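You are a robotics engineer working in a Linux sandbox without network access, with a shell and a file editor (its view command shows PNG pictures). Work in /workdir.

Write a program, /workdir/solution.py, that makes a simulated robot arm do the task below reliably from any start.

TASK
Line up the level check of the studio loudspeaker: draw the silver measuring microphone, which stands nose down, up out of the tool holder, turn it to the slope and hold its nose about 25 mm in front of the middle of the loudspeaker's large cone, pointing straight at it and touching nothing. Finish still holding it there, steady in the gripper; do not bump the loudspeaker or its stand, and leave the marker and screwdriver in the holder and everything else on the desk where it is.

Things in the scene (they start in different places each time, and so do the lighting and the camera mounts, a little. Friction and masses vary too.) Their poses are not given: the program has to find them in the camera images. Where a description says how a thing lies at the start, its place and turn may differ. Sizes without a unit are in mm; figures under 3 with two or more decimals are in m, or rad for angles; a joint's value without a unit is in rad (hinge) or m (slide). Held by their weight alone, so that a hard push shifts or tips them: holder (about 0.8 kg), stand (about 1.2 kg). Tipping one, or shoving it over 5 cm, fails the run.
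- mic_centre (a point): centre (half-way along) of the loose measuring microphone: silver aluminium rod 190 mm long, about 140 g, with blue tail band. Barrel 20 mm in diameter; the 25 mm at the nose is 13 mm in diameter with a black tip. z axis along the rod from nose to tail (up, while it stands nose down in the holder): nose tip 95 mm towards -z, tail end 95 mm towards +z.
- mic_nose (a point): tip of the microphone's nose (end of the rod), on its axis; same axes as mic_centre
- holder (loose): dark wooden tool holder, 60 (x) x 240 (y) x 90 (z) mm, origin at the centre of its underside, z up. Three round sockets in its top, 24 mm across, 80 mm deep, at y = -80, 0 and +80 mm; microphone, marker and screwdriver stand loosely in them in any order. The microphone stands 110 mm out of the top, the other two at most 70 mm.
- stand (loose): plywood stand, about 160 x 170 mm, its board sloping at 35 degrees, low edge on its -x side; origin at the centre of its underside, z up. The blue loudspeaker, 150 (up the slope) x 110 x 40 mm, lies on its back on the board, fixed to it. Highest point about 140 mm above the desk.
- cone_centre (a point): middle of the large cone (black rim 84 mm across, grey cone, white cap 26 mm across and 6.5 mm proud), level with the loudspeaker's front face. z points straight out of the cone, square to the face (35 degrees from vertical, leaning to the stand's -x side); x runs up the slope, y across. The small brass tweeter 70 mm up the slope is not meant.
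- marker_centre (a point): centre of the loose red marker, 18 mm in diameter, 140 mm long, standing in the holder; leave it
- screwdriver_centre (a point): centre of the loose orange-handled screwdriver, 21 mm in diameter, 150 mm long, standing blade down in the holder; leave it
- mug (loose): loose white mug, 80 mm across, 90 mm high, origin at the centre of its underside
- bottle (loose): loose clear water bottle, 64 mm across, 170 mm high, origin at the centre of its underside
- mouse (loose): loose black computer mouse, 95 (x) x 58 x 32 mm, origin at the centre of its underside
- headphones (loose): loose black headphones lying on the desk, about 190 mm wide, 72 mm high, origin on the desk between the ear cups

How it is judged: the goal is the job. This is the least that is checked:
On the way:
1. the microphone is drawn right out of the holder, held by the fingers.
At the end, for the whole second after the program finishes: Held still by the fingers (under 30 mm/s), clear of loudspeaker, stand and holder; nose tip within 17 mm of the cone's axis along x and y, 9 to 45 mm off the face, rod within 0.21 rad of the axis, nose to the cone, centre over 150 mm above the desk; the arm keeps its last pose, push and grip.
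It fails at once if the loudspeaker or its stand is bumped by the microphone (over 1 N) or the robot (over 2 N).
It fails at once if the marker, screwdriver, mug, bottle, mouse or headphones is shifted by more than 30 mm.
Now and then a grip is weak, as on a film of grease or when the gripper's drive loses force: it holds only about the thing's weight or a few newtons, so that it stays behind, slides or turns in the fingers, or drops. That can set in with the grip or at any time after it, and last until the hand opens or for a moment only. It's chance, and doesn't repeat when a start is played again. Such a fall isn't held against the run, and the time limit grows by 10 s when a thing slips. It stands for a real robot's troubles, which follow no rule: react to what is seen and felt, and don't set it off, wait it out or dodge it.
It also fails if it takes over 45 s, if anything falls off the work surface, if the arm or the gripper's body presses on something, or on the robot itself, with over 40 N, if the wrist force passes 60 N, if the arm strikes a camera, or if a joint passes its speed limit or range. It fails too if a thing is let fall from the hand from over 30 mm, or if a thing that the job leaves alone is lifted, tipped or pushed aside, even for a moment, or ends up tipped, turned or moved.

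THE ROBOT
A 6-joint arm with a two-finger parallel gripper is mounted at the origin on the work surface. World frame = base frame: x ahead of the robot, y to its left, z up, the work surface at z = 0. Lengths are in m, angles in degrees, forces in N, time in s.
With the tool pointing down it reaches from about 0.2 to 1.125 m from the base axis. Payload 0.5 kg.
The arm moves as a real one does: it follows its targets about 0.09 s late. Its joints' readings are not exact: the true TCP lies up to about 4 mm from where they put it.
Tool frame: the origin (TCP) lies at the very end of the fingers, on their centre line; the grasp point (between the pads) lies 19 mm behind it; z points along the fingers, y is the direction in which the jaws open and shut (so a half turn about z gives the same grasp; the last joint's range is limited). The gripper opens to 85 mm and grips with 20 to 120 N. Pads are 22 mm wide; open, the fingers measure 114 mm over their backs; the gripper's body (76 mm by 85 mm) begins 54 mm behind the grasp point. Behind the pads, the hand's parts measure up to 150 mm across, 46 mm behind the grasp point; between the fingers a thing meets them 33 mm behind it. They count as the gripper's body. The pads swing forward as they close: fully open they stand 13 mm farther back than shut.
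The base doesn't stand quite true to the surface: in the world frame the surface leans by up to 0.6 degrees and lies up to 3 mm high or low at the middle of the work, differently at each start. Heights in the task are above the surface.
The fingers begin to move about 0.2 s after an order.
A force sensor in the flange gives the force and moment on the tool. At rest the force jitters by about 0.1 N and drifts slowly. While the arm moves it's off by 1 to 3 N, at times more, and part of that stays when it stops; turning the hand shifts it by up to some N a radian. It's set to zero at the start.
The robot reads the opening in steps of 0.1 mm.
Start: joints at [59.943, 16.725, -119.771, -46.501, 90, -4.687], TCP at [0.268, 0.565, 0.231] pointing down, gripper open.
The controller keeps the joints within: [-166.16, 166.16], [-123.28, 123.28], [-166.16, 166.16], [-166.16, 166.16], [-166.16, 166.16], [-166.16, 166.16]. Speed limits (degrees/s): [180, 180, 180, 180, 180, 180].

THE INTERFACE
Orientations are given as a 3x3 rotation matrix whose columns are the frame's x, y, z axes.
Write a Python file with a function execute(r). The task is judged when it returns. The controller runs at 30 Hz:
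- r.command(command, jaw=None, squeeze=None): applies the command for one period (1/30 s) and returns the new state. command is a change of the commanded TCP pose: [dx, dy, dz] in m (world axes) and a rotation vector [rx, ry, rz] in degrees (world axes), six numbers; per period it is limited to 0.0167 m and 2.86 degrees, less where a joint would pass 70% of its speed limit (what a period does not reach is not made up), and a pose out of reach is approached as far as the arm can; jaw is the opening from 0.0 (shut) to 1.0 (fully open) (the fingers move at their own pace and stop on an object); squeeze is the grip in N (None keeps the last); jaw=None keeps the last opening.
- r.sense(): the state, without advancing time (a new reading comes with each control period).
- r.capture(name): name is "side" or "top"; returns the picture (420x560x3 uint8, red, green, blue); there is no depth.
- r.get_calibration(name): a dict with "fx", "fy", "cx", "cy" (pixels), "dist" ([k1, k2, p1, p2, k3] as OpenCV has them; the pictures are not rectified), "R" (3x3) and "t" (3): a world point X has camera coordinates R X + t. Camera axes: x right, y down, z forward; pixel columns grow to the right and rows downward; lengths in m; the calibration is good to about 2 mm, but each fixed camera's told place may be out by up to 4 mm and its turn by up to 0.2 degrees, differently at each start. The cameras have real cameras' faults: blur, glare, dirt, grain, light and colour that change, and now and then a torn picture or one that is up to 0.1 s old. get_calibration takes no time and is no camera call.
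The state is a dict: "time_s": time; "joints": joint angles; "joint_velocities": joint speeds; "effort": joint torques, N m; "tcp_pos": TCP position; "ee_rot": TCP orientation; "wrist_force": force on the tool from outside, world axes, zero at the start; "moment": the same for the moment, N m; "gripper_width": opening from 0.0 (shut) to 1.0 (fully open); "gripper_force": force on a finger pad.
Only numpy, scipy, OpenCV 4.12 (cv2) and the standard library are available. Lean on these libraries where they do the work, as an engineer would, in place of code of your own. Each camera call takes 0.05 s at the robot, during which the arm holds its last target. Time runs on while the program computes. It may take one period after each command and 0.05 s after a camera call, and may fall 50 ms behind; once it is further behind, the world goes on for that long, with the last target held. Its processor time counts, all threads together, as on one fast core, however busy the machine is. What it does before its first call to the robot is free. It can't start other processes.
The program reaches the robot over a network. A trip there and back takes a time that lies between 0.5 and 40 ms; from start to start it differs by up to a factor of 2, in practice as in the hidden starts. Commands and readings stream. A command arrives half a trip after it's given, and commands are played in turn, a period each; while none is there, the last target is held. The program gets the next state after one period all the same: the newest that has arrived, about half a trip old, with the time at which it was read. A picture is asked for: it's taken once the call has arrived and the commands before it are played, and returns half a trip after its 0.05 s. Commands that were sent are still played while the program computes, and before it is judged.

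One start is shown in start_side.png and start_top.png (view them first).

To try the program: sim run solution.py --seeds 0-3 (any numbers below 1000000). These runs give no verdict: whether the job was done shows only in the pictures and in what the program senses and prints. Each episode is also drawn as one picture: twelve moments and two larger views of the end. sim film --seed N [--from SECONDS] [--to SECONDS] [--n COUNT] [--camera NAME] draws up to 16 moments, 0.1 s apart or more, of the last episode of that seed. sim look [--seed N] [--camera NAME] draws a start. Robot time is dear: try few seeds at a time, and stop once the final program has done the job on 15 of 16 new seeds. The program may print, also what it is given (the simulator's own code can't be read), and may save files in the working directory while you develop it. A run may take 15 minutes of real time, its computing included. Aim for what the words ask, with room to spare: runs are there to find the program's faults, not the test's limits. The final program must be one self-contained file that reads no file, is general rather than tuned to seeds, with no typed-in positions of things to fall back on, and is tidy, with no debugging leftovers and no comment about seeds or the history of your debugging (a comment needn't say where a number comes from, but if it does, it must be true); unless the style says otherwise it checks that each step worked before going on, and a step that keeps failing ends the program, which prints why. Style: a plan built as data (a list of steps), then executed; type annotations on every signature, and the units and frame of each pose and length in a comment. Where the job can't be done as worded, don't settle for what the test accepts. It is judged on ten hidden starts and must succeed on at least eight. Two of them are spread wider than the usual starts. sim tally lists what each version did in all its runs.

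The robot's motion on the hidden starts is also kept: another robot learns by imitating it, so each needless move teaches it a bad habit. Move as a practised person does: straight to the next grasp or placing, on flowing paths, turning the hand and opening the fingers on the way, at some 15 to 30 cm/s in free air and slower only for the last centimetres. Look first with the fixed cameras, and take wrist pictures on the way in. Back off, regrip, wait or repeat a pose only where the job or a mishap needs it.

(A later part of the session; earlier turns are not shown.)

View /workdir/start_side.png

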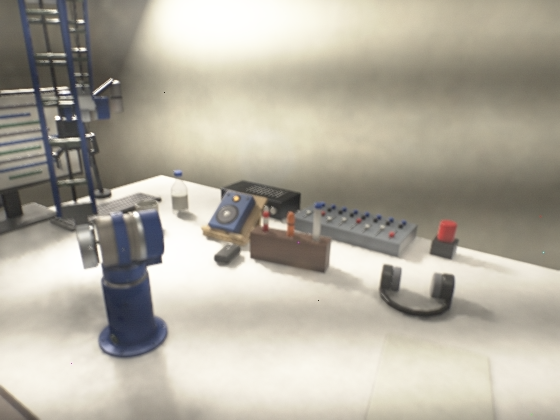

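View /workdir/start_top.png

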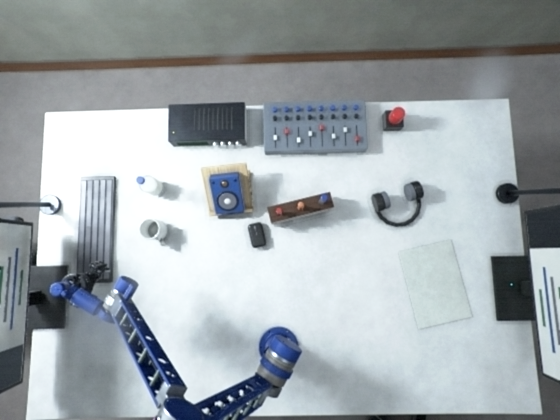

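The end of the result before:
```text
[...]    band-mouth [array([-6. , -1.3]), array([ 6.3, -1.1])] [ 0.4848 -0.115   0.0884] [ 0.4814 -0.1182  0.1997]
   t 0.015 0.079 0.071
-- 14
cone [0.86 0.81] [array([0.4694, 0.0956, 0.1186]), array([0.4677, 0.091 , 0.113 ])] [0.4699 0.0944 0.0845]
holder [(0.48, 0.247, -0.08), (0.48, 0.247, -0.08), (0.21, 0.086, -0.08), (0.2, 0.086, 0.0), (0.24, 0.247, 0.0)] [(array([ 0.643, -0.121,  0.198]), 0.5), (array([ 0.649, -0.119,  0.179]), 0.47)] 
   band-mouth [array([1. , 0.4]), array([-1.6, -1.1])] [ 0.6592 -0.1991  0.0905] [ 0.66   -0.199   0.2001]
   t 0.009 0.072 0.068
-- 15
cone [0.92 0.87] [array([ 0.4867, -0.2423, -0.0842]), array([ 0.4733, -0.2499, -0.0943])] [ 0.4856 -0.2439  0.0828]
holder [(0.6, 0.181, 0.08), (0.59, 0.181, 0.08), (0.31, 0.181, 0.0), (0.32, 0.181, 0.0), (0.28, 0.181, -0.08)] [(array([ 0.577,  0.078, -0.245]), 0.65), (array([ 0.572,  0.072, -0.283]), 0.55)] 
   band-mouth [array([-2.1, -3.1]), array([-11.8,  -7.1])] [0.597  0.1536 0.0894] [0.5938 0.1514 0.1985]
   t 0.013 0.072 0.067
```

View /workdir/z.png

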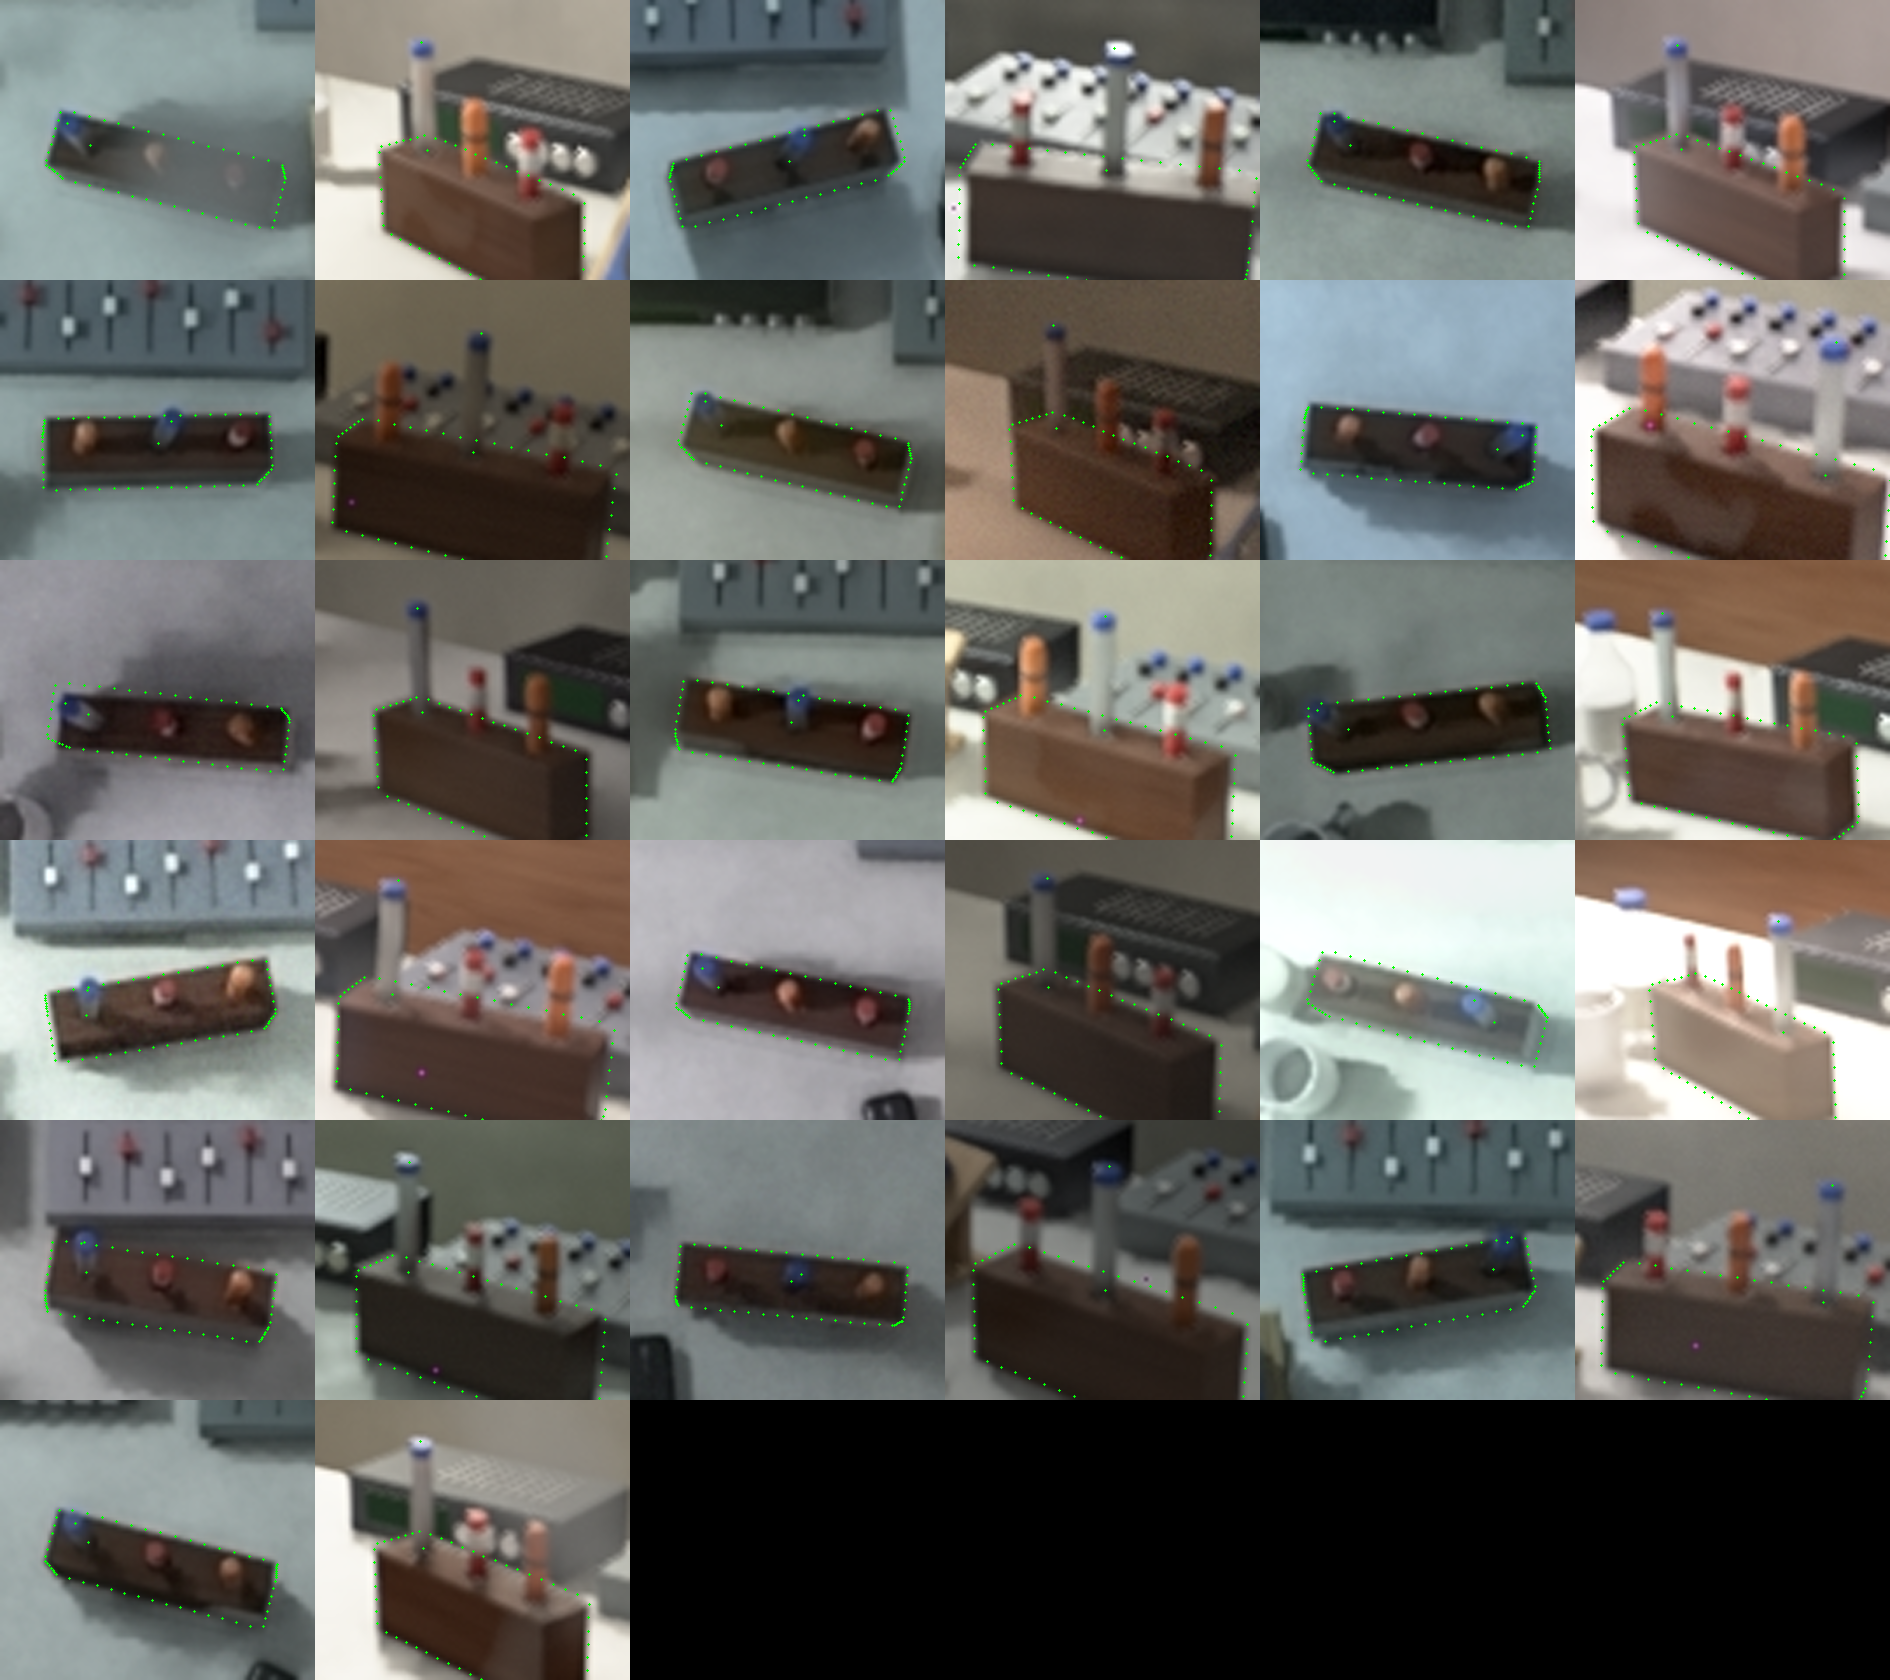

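```bash
cd /workdir; cat > part_try.py <<'E'

DT=1/30
class Arm:
    def __init__(s,r):
        s.r=r; s.state=r.sense(); s.pos=s.state['tcp_pos'].copy(); s.rot=s.state['ee_rot'].copy()
    def go(s,p,R,jaw=None,sq=None):
        s.state=s.r.command(np.r_[p-s.pos,Rotation.from_matrix(R@s.rot.T).as_rotvec(degrees=True)],jaw,sq); s.pos=p; s.rot=R
    def path(s,pts,R,v=.28,jaw=None):
        pts=np.array([s.pos,*pts]); k=min(3,len(pts)-1)
        c=BSpline(np.r_[[0]*k,np.linspace(0,1,len(pts)-k+1),[1]*k],pts,k)(np.linspace(0,1,200))
        L=np.r_[0,np.cumsum(np.linalg.norm(np.diff(c,axis=0),axis=1))]
        n=int(max(L[-1]/v*1.5,.5)/DT); R0=s.rot; w=Rotation.from_matrix(R@R0.T).as_rotvec()
        for i in range(1,n+1):
            u=i/n; u=u*u*(3-2*u)
            s.go(np.array([np.interp(u*L[-1],L,c[:,j]) for j in range(3)]),Rotation.from_rotvec(w*min(1,u/.8)).as_matrix()@R0,jaw)
    def hold(s,n,jaw=None,sq=None):
        for i in range(n): s.go(s.pos,s.rot,jaw,sq)
def look(r,n=3): return [View(r.get_calibration(c),[r.capture(c) for _ in range(n)]) for c in('top','side')]
def execute(r):
    a=Arm(r); V=look(r); c=find_cone(V); h=find_holder(V)
    D=np.diag([-1.,1,-1]); 
    D=np.diag([1.,-1,-1])
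    g=h.tail-.042*UP
    a.path([a.pos+.04*UP,g+.16*UP,g+.08*UP,g],about_z(h.yaw)@D,jaw=.6); a.hold(4)
    a.hold(25,0.,60.)
    a.path([g+.11*UP],a.rot); a.hold(4); look(r,1)
    n=c.rot[:,2]; e=c.centre+n*(.148+.025)
    a.path([g+.22*UP,e+n*.14+.05*UP,e+n*.05],c.rot@D); a.hold(5); look(r,1)
    a.path([e],a.rot,v=.1); a.hold(8); look(r,1); a.hold(20)
E
cat > rec.py <<'E'

import pickle as _pk, time as _tm, traceback as _tb
_execute=execute
class _Rec:
    def __init__(s,r): s.r=r; s.log=[]; s.pics=[]
    def command(s,c,jaw=None,squeeze=None):
        st=s.r.command(c,jaw,squeeze); s.log.append(dict(st,cmd=np.array(c),jaw=jaw)); return st
    def sense(s): return s.r.sense()
    def get_calibration(s,n): return s.r.get_calibration(n)
    def capture(s,n):
        p=s.r.capture(n); s.pics.append((n,p,s.r.sense(),len(s.log))); return p
def execute(r):
    np.set_printoptions(legacy='1.25',suppress=True,precision=4)
    q=_Rec(r)
    try: _execute(q)
    except Exception: print(_tb.format_exc()); raise
    finally: _pk.dump(dict(log=q.log,pics=q.pics,cal={n:r.get_calibration(n) for n in('top','side')}),open('runs/new.pkl','wb'))
E
mkdir -p runs; cat > go.sh <<'E'
#!/bin/bash
p=$1; shift
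for s in "$@"; do sim run $p --seeds $s | grep -v '^1 run'; mv runs/new.pkl runs/${TAG:-r}$s.pkl; done
E
chmod +x go.sh; cat part_vision.py part_try.py rec.py > dev.py; time ./go.sh dev.py 0 1 2 3
cat > lg.py <<'E'
import pickle,sys,numpy as np
np.set_printoptions(suppress=True,linewidth=200)
d=pickle.load(open(f'runs/{sys.argv[1]}.pkl','rb')); a,b,st=map(float,sys.argv[2:5])
for s in [s for s in d['log'] if a<=s['time_s']<=b][::int(st)]:
    print('%.2f'%s['time_s'],(s['tcp_pos']*1000).round(1),'F',s['wrist_force'].round(2),'M',s['moment'].round(3),'w %.1f f %.1f'%(s['gripper_width']*85,s['gripper_force']),s['joints'].round(0))
E
python3 lg.py r0 0 20 4
```

```text
seed 0: ran (11.67 s, 0.18 s of it while the program computed)
  peaks (forces smoothed over 0.04 s; joint_speed as a share of its limit): {'wrist_N': 6.56, 'joint_speed': 0.3}
  printed:
    cone [0.86 0.89] [array([ 0.5179, -0.119 ,  0.102 ]), array([ 0.5099, -0.1232,  0.0912])] [ 0.5172 -0.1193  0.0839]
    holder [(0.49, 0.261, 0.08), (0.49, 0.261, 0.08), (0.21, 0.261, -0.08), (0.23, 0.261, -0.08), (0.21, 0.261, 0.0)] [(array([ 0.577,  0.132, -0.248]), 0.35), (array([ 0.575,  0.131, -0.273]), 0.62)] 
       band-mouth [array([0.3, 1.3]), array([-2.9, -0.1])] [0.597  0.2092 0.0899] [0.597  0.2109 0.1996]
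seed 0 drawn, picture: /workdir/pics/film_19_0.png
seed 1: ran (13.92 s, 0.17 s of it while the program computed)
  peaks (forces smoothed over 0.04 s; joint_speed as a share of its limit): {'wrist_N': 4.26, 'joint_speed': 0.24}
  printed:
    cone [0.89 0.7 ] [array([ 0.5535,  0.2074, -0.059 ]), array([ 0.5502,  0.1913, -0.1109])] [0.5561 0.2029 0.0836]
    holder [(0.47, 0.182, 0.0), (0.35, 0.173, 0.0), (0.26, 0.182, 0.08), (0.24, 0.173, 0.08), (0.19, 0.182, -0.08)] [(array([ 0.599, -0.226,  0.234]), 0.53), (array([ 0.612, -0.23 ,  0.185]), 0.41)] 
       band-mouth [array([2. , 0.3]), array([-14.6,  -9.6])] [ 0.602  -0.2296  0.0909] [ 0.6035 -0.2315  0.1985]
seed 1 drawn, picture: /workdir/pics/film_20_1.png
seed 2: ran (12.37 s, 0.17 s of it while the program computed)
  peaks (forces smoothed over 0.04 s; joint_speed as a share of its limit): {'wrist_N': 4.19, 'joint_speed': 0.26}
  printed:
    cone [0.9  0.88] [array([ 0.4985, -0.2425, -0.2138]), array([ 0.4992, -0.2403, -0.2445])] [ 0.4983 -0.2416  0.0853]
    holder [(0.58, 0.248, 0.08), (0.28, 0.248, 0.0), (0.18, 0.248, -0.08), (0.2, 0.245, -0.08), (0.15, 0.273, 0.08)] [(array([ 0.632,  0.12 , -0.214]), 0.63), (array([ 0.641,  0.127, -0.254]), 0.54)] 
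       band-mouth [array([-2.5, -1. ]), array([1.8, 2.4])] [0.6503 0.1976 0.0915] [0.6475 0.1965 0.2018]
seed 2 drawn, picture: /workdir/pics/film_21_2.png
seed 3: ran (13.82 s, 0.19 s of it while the program computed)
  peaks (forces smoothed over 0.04 s; joint_speed as a share of its limit): {'wrist_N': 4.66, 'joint_speed': 0.26}
  printed:
    cone [0.89 0.52] [array([ 0.4958,  0.1554, -0.1874]), array([ 0.4866,  0.1471, -0.1628])] [0.4954 0.1547 0.0836]
    holder [(0.62, 0.265, 0.0), (0.62, 0.265, 0.0), (0.31, 0.265, 0.08), (0.27, 0.265, -0.08), (0.27, 0.265, -0.08)] [(array([ 0.644, -0.195,  0.048]), 0.62), (array([ 0.64 , -0.193,  0.02 ]), 0.63)] 
       band-mouth [array([-3.6, -0.2]), array([-3.7,  1.1])] [ 0.6434 -0.1937  0.0898] [ 0.6396 -0.1933  0.1999]
seed 3 drawn, picture: /workdir/pics/film_22_3.png
0.70 [267.4 564.  230.1] F [-0.29 -0.3   0.  ] M [-0.004  0.029  0.   ] w 85.0 f 0.0 [  60.   17. -120.  -46.   90.   -5.]
0.83 [267.4 564.  230.2] F [-0.37 -0.24 -0.07] M [ 0.003 -0.004 -0.002] w 85.0 f 0.0 [  60.   17. -120.  -46.   90.   -5.]
0.97 [266.7 561.9 233.9] F [-1.07 -0.31 -1.43] M [ 0.001  0.02  -0.006] w 77.3 f 0.0 [  60.   16. -120.  -46.   90.   -4.]
1.10 [272.2 557.5 243.3] F [-0.04  0.43 -0.62] M [ 0.032 -0.002 -0.017] w 58.8 f 0.0 [  59.   15. -120.  -45.   90.   -3.]
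1.23 [283.6 548.  253. ] F [ 0.26  0.45 -0.65] M [-0.017  0.01   0.009] w 51.0 f 0.0 [  58.   14. -120.  -44.   90.   -1.]
1.37 [299.3 535.4 262.7] F [ 0.79  2.48 -0.77] M [ 0.031 -0.024 -0.009] w 51.0 f 0.0 [  56.   13. -120.  -43.   90.    1.]
1.50 [315.8 516.4 267.9] F [ 1.89  1.13 -0.3 ] M [ 0.004 -0.018 -0.016] w 51.0 f 0.0 [  54.   12. -120.  -43.   90.    3.]
1.63 [334.8 495.5 273.1] F [ 2.47 -0.68  1.33] M [-0.032 -0.074 -0.001] w 51.0 f 0.0 [  51.   11. -121.  -42.   90.    5.]
1.77 [356.  472.8 278.1] F [ 2.45  1.06 -1.16] M [-0.028 -0.094 -0.032] w 51.0 f 0.0 [  48.   10. -121.  -41.   90.    7.]
1.90 [378.8 448.2 282.3] F [ 4.35 -2.03 -0.05] M [-0.06  -0.117 -0.031] w 51.0 f 0.0 [  45.    9. -121.  -41.   90.    9.]
2.03 [403.  422.2 285.8] F [ 5.76 -1.5   0.3 ] M [-0.084 -0.131 -0.038] w 51.0 f 0.0 [  41.    9. -122.  -41.   90.   12.]
2.17 [427.7 395.  288. ] F [ 4.12 -2.8  -0.66] M [-0.091 -0.177 -0.047] w 51.0 f 0.0 [  38.    8. -122.  -40.   90.   15.]
2.30 [451.3 366.2 287.8] F [ 5.49 -2.09  0.99] M [-0.139 -0.196 -0.046] w 51.0 f 0.0 [  34.    8. -122.  -40.   90.   17.]
2.43 [475.3 337.8 289.9] F [ 6.6  -4.11 -1.69] M [-0.147 -0.187 -0.068] w 51.0 f 0.0 [  30.    8. -121.  -40.   90.   20.]
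2.57 [500.6 310.7 292.5] F [ 6.49 -5.91  0.93] M [-0.201 -0.212 -0.063] w 51.0 f 0.0 [  27.    9. -121.  -40.   90.   23.]
2.70 [524.5 284.1 290.1] F [ 6.53 -5.19 -1.24] M [-0.226 -0.229 -0.061] w 51.0 f 0.0 [  24.    9. -120.  -40.   90.   25.]
2.83 [547.5 259.2 284.5] F [ 7.27 -6.11  0.06] M [-0.256 -0.231 -0.105] w 51.0 f 0.0 [  20.   11. -119.  -40.   90.   28.]
2.97 [568.7 236.9 274. ] F [ 7.71 -7.63  1.31] M [-0.288 -0.25  -0.106] w 51.0 f 0.0 [  18.   12. -119.  -42.   90.   31.]
3.10 [586.2 221.2 255.3] F [ 8.08 -7.53  0.65] M [-0.348 -0.229 -0.095] w 51.0 f 0.0 [  16.   15. -119.  -44.   90.   30.]
3.23 [596.8 214.  232.9] F [ 8.02 -9.33 -0.47] M [-0.317 -0.258 -0.104] w 51.0 f 0.0 [  15.   17. -119.  -47.   90.   30.]
3.37 [599.  211.5 209.3] F [ 6.84 -9.75 -0.26] M [-0.316 -0.229 -0.118] w 51.0 f 0.0 [  15.   19. -120.  -50.   90.   29.]
3.50 [599.6 211.  190.3] F [ 7.57 -7.9  -0.8 ] M [-0.294 -0.209 -0.113] w 51.0 f 0.0 [  15.   21. -121.  -53.   90.   29.]
3.63 [599.2 210.9 174.5] F [ 6.3  -8.71 -1.54] M [-0.29  -0.222 -0.087] w 51.0 f 0.0 [  15.   23. -121.  -55.   90.   29.]
3.77 [598.3 210.6 163.4] F [ 7.09 -8.89  0.02] M [-0.303 -0.226 -0.102] w 51.0 f 0.0 [  15.   24. -122.  -56.   90.   29.]
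3.90 [597.9 210.5 159.3] F [ 6.98 -8.71 -0.44] M [-0.275 -0.23  -0.089] w 51.0 f 0.0 [  15.   24. -122.  -56.   90.   29.]
4.03 [598.1 210.5 159.2] F [ 6.6  -8.11  0.27] M [-0.273 -0.222 -0.106] w 51.0 f 0.0 [  15.   24. -122.  -56.   90.   29.]
4.17 [598.1 210.5 159.3] F [ 6.69 -8.18  0.07] M [-0.26  -0.227 -0.097] w 47.5 f 0.0 [  15.   24. -122.  -56.   90.   29.]
4.30 [598.1 210.4 159.3] F [ 7.03 -7.93 -0.02] M [-0.248 -0.251 -0.108] w 27.8 f 0.0 [  15.   24. -122.  -56.   90.   29.]
4.43 [598.7 209.5 159.5] F [  6.02 -10.01   4.39] M [-0.744  0.012 -0.093] w 18.6 f 57.6 [  15.   24. -122.  -56.   90.   29.]
4.57 [598.6 209.5 159.5] F [ 6.29 -9.93  4.57] M [-0.749  0.036 -0.104] w 18.6 f 57.7 [  15.   24. -122.  -56.   90.   29.]
4.70 [598.6 209.6 159.5] F [  6.13 -10.4    4.87] M [-0.865  0.024 -0.103] w 18.6 f 57.7 [  15.   24. -122.  -56.   90.   29.]
4.83 [598.5 209.8 159.5] F [  6.15 -12.03   5.06] M [-1.205  0.005 -0.085] w 18.6 f 58.1 [  15.   24. -122.  -56.   90.   29.]
4.97 [593.  209.4 161.8] F [ 8.11 -7.97 -4.03] M [-0.163 -0.547 -0.092] w 18.5 f 57.9 [  15.   24. -122.  -54.   90.   29.]
5.10 [590.7 209.7 189.6] F [ 5.15 -8.03 -4.47] M [-0.278 -0.236 -0.075] w 18.5 f 58.1 [  15.   21. -121.  -50.   90.   29.]
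5.23 [592.5 210.5 228. ] F [ 7.56 -9.69 -2.01] M [-0.279 -0.271 -0.079] w 18.5 f 58.2 [  15.   17. -119.  -45.   90.   29.]
5.37 [594.1 211.  254.3] F [ 6.73 -8.27 -0.4 ] M [-0.285 -0.266 -0.096] w 18.5 f 58.2 [  15.   15. -117.  -42.   90.   29.]
5.67 [595.6 211.7 263.9] F [ 7.54 -8.39 -1.7 ] M [-0.306 -0.232 -0.105] w 18.5 f 58.2 [  15.   15. -117.  -41.   90.   29.]
5.80 [596.3 211.9 267.9] F [ 7.23 -8.26 -2.53] M [-0.297 -0.249 -0.105] w 18.5 f 58.2 [  15.   14. -117.  -41.   90.   29.]
5.93 [596.2 211.1 277.5] F [ 8.21 -7.76 -1.8 ] M [-0.273 -0.237 -0.12 ] w 18.5 f 58.2 [  15.   14. -117.  -41.   90.   29.]
6.07 [594.7 208.7 294.7] F [ 7.62 -6.37 -0.86] M [-0.182 -0.26  -0.113] w 18.5 f 58.1 [  15.   12. -117.  -41.   89.   28.]
6.20 [586.2 198.2 310.2] F [ 7.16 -7.6  -0.84] M [-0.215 -0.185 -0.117] w 18.5 f 58.2 [  14.   10. -118.  -42.   89.   26.]
6.33 [573.6 181.2 324.2] F [ 6.15 -8.29  0.36] M [-0.194 -0.142 -0.129] w 18.5 f 58.2 [  13.    7. -121.  -44.   88.   24.]
6.47 [557.9 159.4 336.2] F [ 5.98 -7.96 -0.5 ] M [-0.211 -0.091 -0.139] w 18.5 f 58.2 [  12.    4. -124.  -46.   88.   20.]
6.60 [539.8 133.9 345.6] F [ 6.36 -7.9  -0.45] M [-0.194 -0.032 -0.145] w 18.5 f 58.2 [   9.    0. -127.  -50.   88.   17.]
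6.73 [520.1 105.3 352.7] F [ 6.38 -7.67  1.05] M [-0.215  0.03  -0.119] w 18.5 f 58.2 [   7.   -3. -131.  -53.   88.   12.]
6.87 [499.4  75.5 357.2] F [ 7.03 -6.34  3.11] M [-0.182  0.106 -0.141] w 18.5 f 58.2 [   3.   -7. -135.  -58.   89.    7.]
7.00 [478.3  44.6 359.3] F [ 6.48 -6.17  2.24] M [-0.176  0.17  -0.172] w 18.5 f 58.2 [  -1.  -10. -139.  -62.   91.    1.]
7.13 [457.6  13.4 358.9] F [ 5.32 -5.52  3.68] M [-0.172  0.216 -0.163] w 18.5 f 58.2 [  -7.  -12. -143.  -66.   94.   -6.]
7.27 [437.9 -17.3 355.8] F [ 5.   -4.59  2.39] M [-0.136  0.261 -0.167] w 18.5 f 58.2 [ -13.  -14. -147.  -71.   98.  -13.]
7.40 [419.9 -46.8 349.8] F [ 5.16 -5.06  4.73] M [-0.167  0.324 -0.176] w 18.5 f 58.2 [ -20.  -15. -150.  -75.  103.  -20.]
7.53 [403.7 -74.1 342.4] F [ 5.13 -4.64  3.26] M [-0.159  0.382 -0.167] w 18.5 f 58.2 [ -27.  -15. -153.  -79.  107.  -27.]
7.67 [391.6 -97.9 331.2] F [ 3.95 -5.19  2.43] M [-0.147  0.397 -0.184] w 18.5 f 58.2 [ -32.  -14. -154.  -80.  110.  -32.]
7.80 [ 385.5 -116.4  316.1] F [ 5.23 -5.09  3.72] M [-0.178  0.424 -0.197] w 18.5 f 58.2 [ -36.  -12. -156.  -83.  112.  -36.]
7.93 [ 385.  -127.1  298.6] F [ 4.87 -4.03  3.96] M [-0.168  0.413 -0.182] w 18.5 f 58.2 [ -37.   -8. -157.  -87.  113.  -37.]
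8.07 [ 388.  -130.8  283.9] F [ 4.73 -4.72  2.97] M [-0.136  0.418 -0.199] w 18.5 f 58.2 [ -38.   -4. -158.  -92.  113.  -38.]
8.20 [ 390.4 -132.7  275.5] F [ 4.88 -5.36  3.44] M [-0.149  0.382 -0.174] w 18.5 f 58.2 [ -38.   -1. -158.  -94.  113.  -38.]
8.33 [ 390.5 -132.8  271.8] F [ 5.24 -6.6   3.87] M [-0.156  0.394 -0.174] w 18.5 f 58.2 [ -38.   -1. -158.  -95.  113.  -37.]
8.63 [ 390.5 -131.3  268.4] F [ 5.16 -6.23  2.92] M [-0.151  0.39  -0.174] w 18.5 f 58.2 [ -38.   -0. -158.  -95.  113.  -37.]
8.77 [ 393.9 -130.3  264.4] F [ 6.09 -5.69  3.31] M [-0.146  0.373 -0.193] w 18.5 f 58.2 [ -37.    1. -158.  -97.  113.  -37.]
8.90 [ 400.3 -129.6  255.1] F [ 5.08 -6.42  3.09] M [-0.165  0.383 -0.178] w 18.5 f 58.2 [ -36.    4. -158. -101.  113.  -36.]
9.03 [ 407.9 -128.8  243.7] F [ 5.29 -6.58  4.94] M [-0.169  0.379 -0.168] w 18.5 f 58.2 [ -35.    8. -158. -105.  112.  -35.]
9.17 [ 414.  -127.6  232.8] F [ 5.72 -5.73  2.93] M [-0.163  0.358 -0.176] w 18.5 f 58.2 [ -35.   11. -158. -108.  112.  -34.]
9.30 [ 417.2 -126.7  226. ] F [ 5.56 -5.79  2.63] M [-0.14   0.382 -0.182] w 18.5 f 58.2 [ -34.   13. -158. -110.  112.  -34.]
9.43 [ 417.6 -126.8  225.3] F [ 5.44 -5.56  3.25] M [-0.138  0.368 -0.188] w 18.5 f 58.2 [ -34.   14. -158. -110.  112.  -34.]
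9.74 [ 417.9 -127.2  225.5] F [ 5.1  -5.62  3.14] M [-0.139  0.369 -0.173] w 18.5 f 58.2 [ -34.   14. -158. -110.  111.  -34.]
9.88 [ 418.5 -127.6  225.9] F [ 5.3  -5.55  3.35] M [-0.14   0.381 -0.175] w 18.5 f 58.2 [ -34.   14. -158. -110.  111.  -34.]
10.01 [ 418.7 -127.8  226. ] F [ 5.11 -5.81  3.44] M [-0.156  0.372 -0.192] w 18.5 f 58.2 [ -34.   14. -158. -110.  111.  -34.]
10.14 [ 418.8 -127.8  226.1] F [ 5.1  -5.52  3.51] M [-0.142  0.36  -0.168] w 18.5 f 58.2 [ -34.   14. -158. -110.  111.  -34.]
10.28 [ 418.8 -127.9  226.1] F [ 5.28 -5.86  3.56] M [-0.138  0.363 -0.178] w 18.5 f 58.2 [ -34.   14. -158. -110.  111.  -34.]

real	0m53.982s
user	0m0.111s
sys	0m0.021s
```

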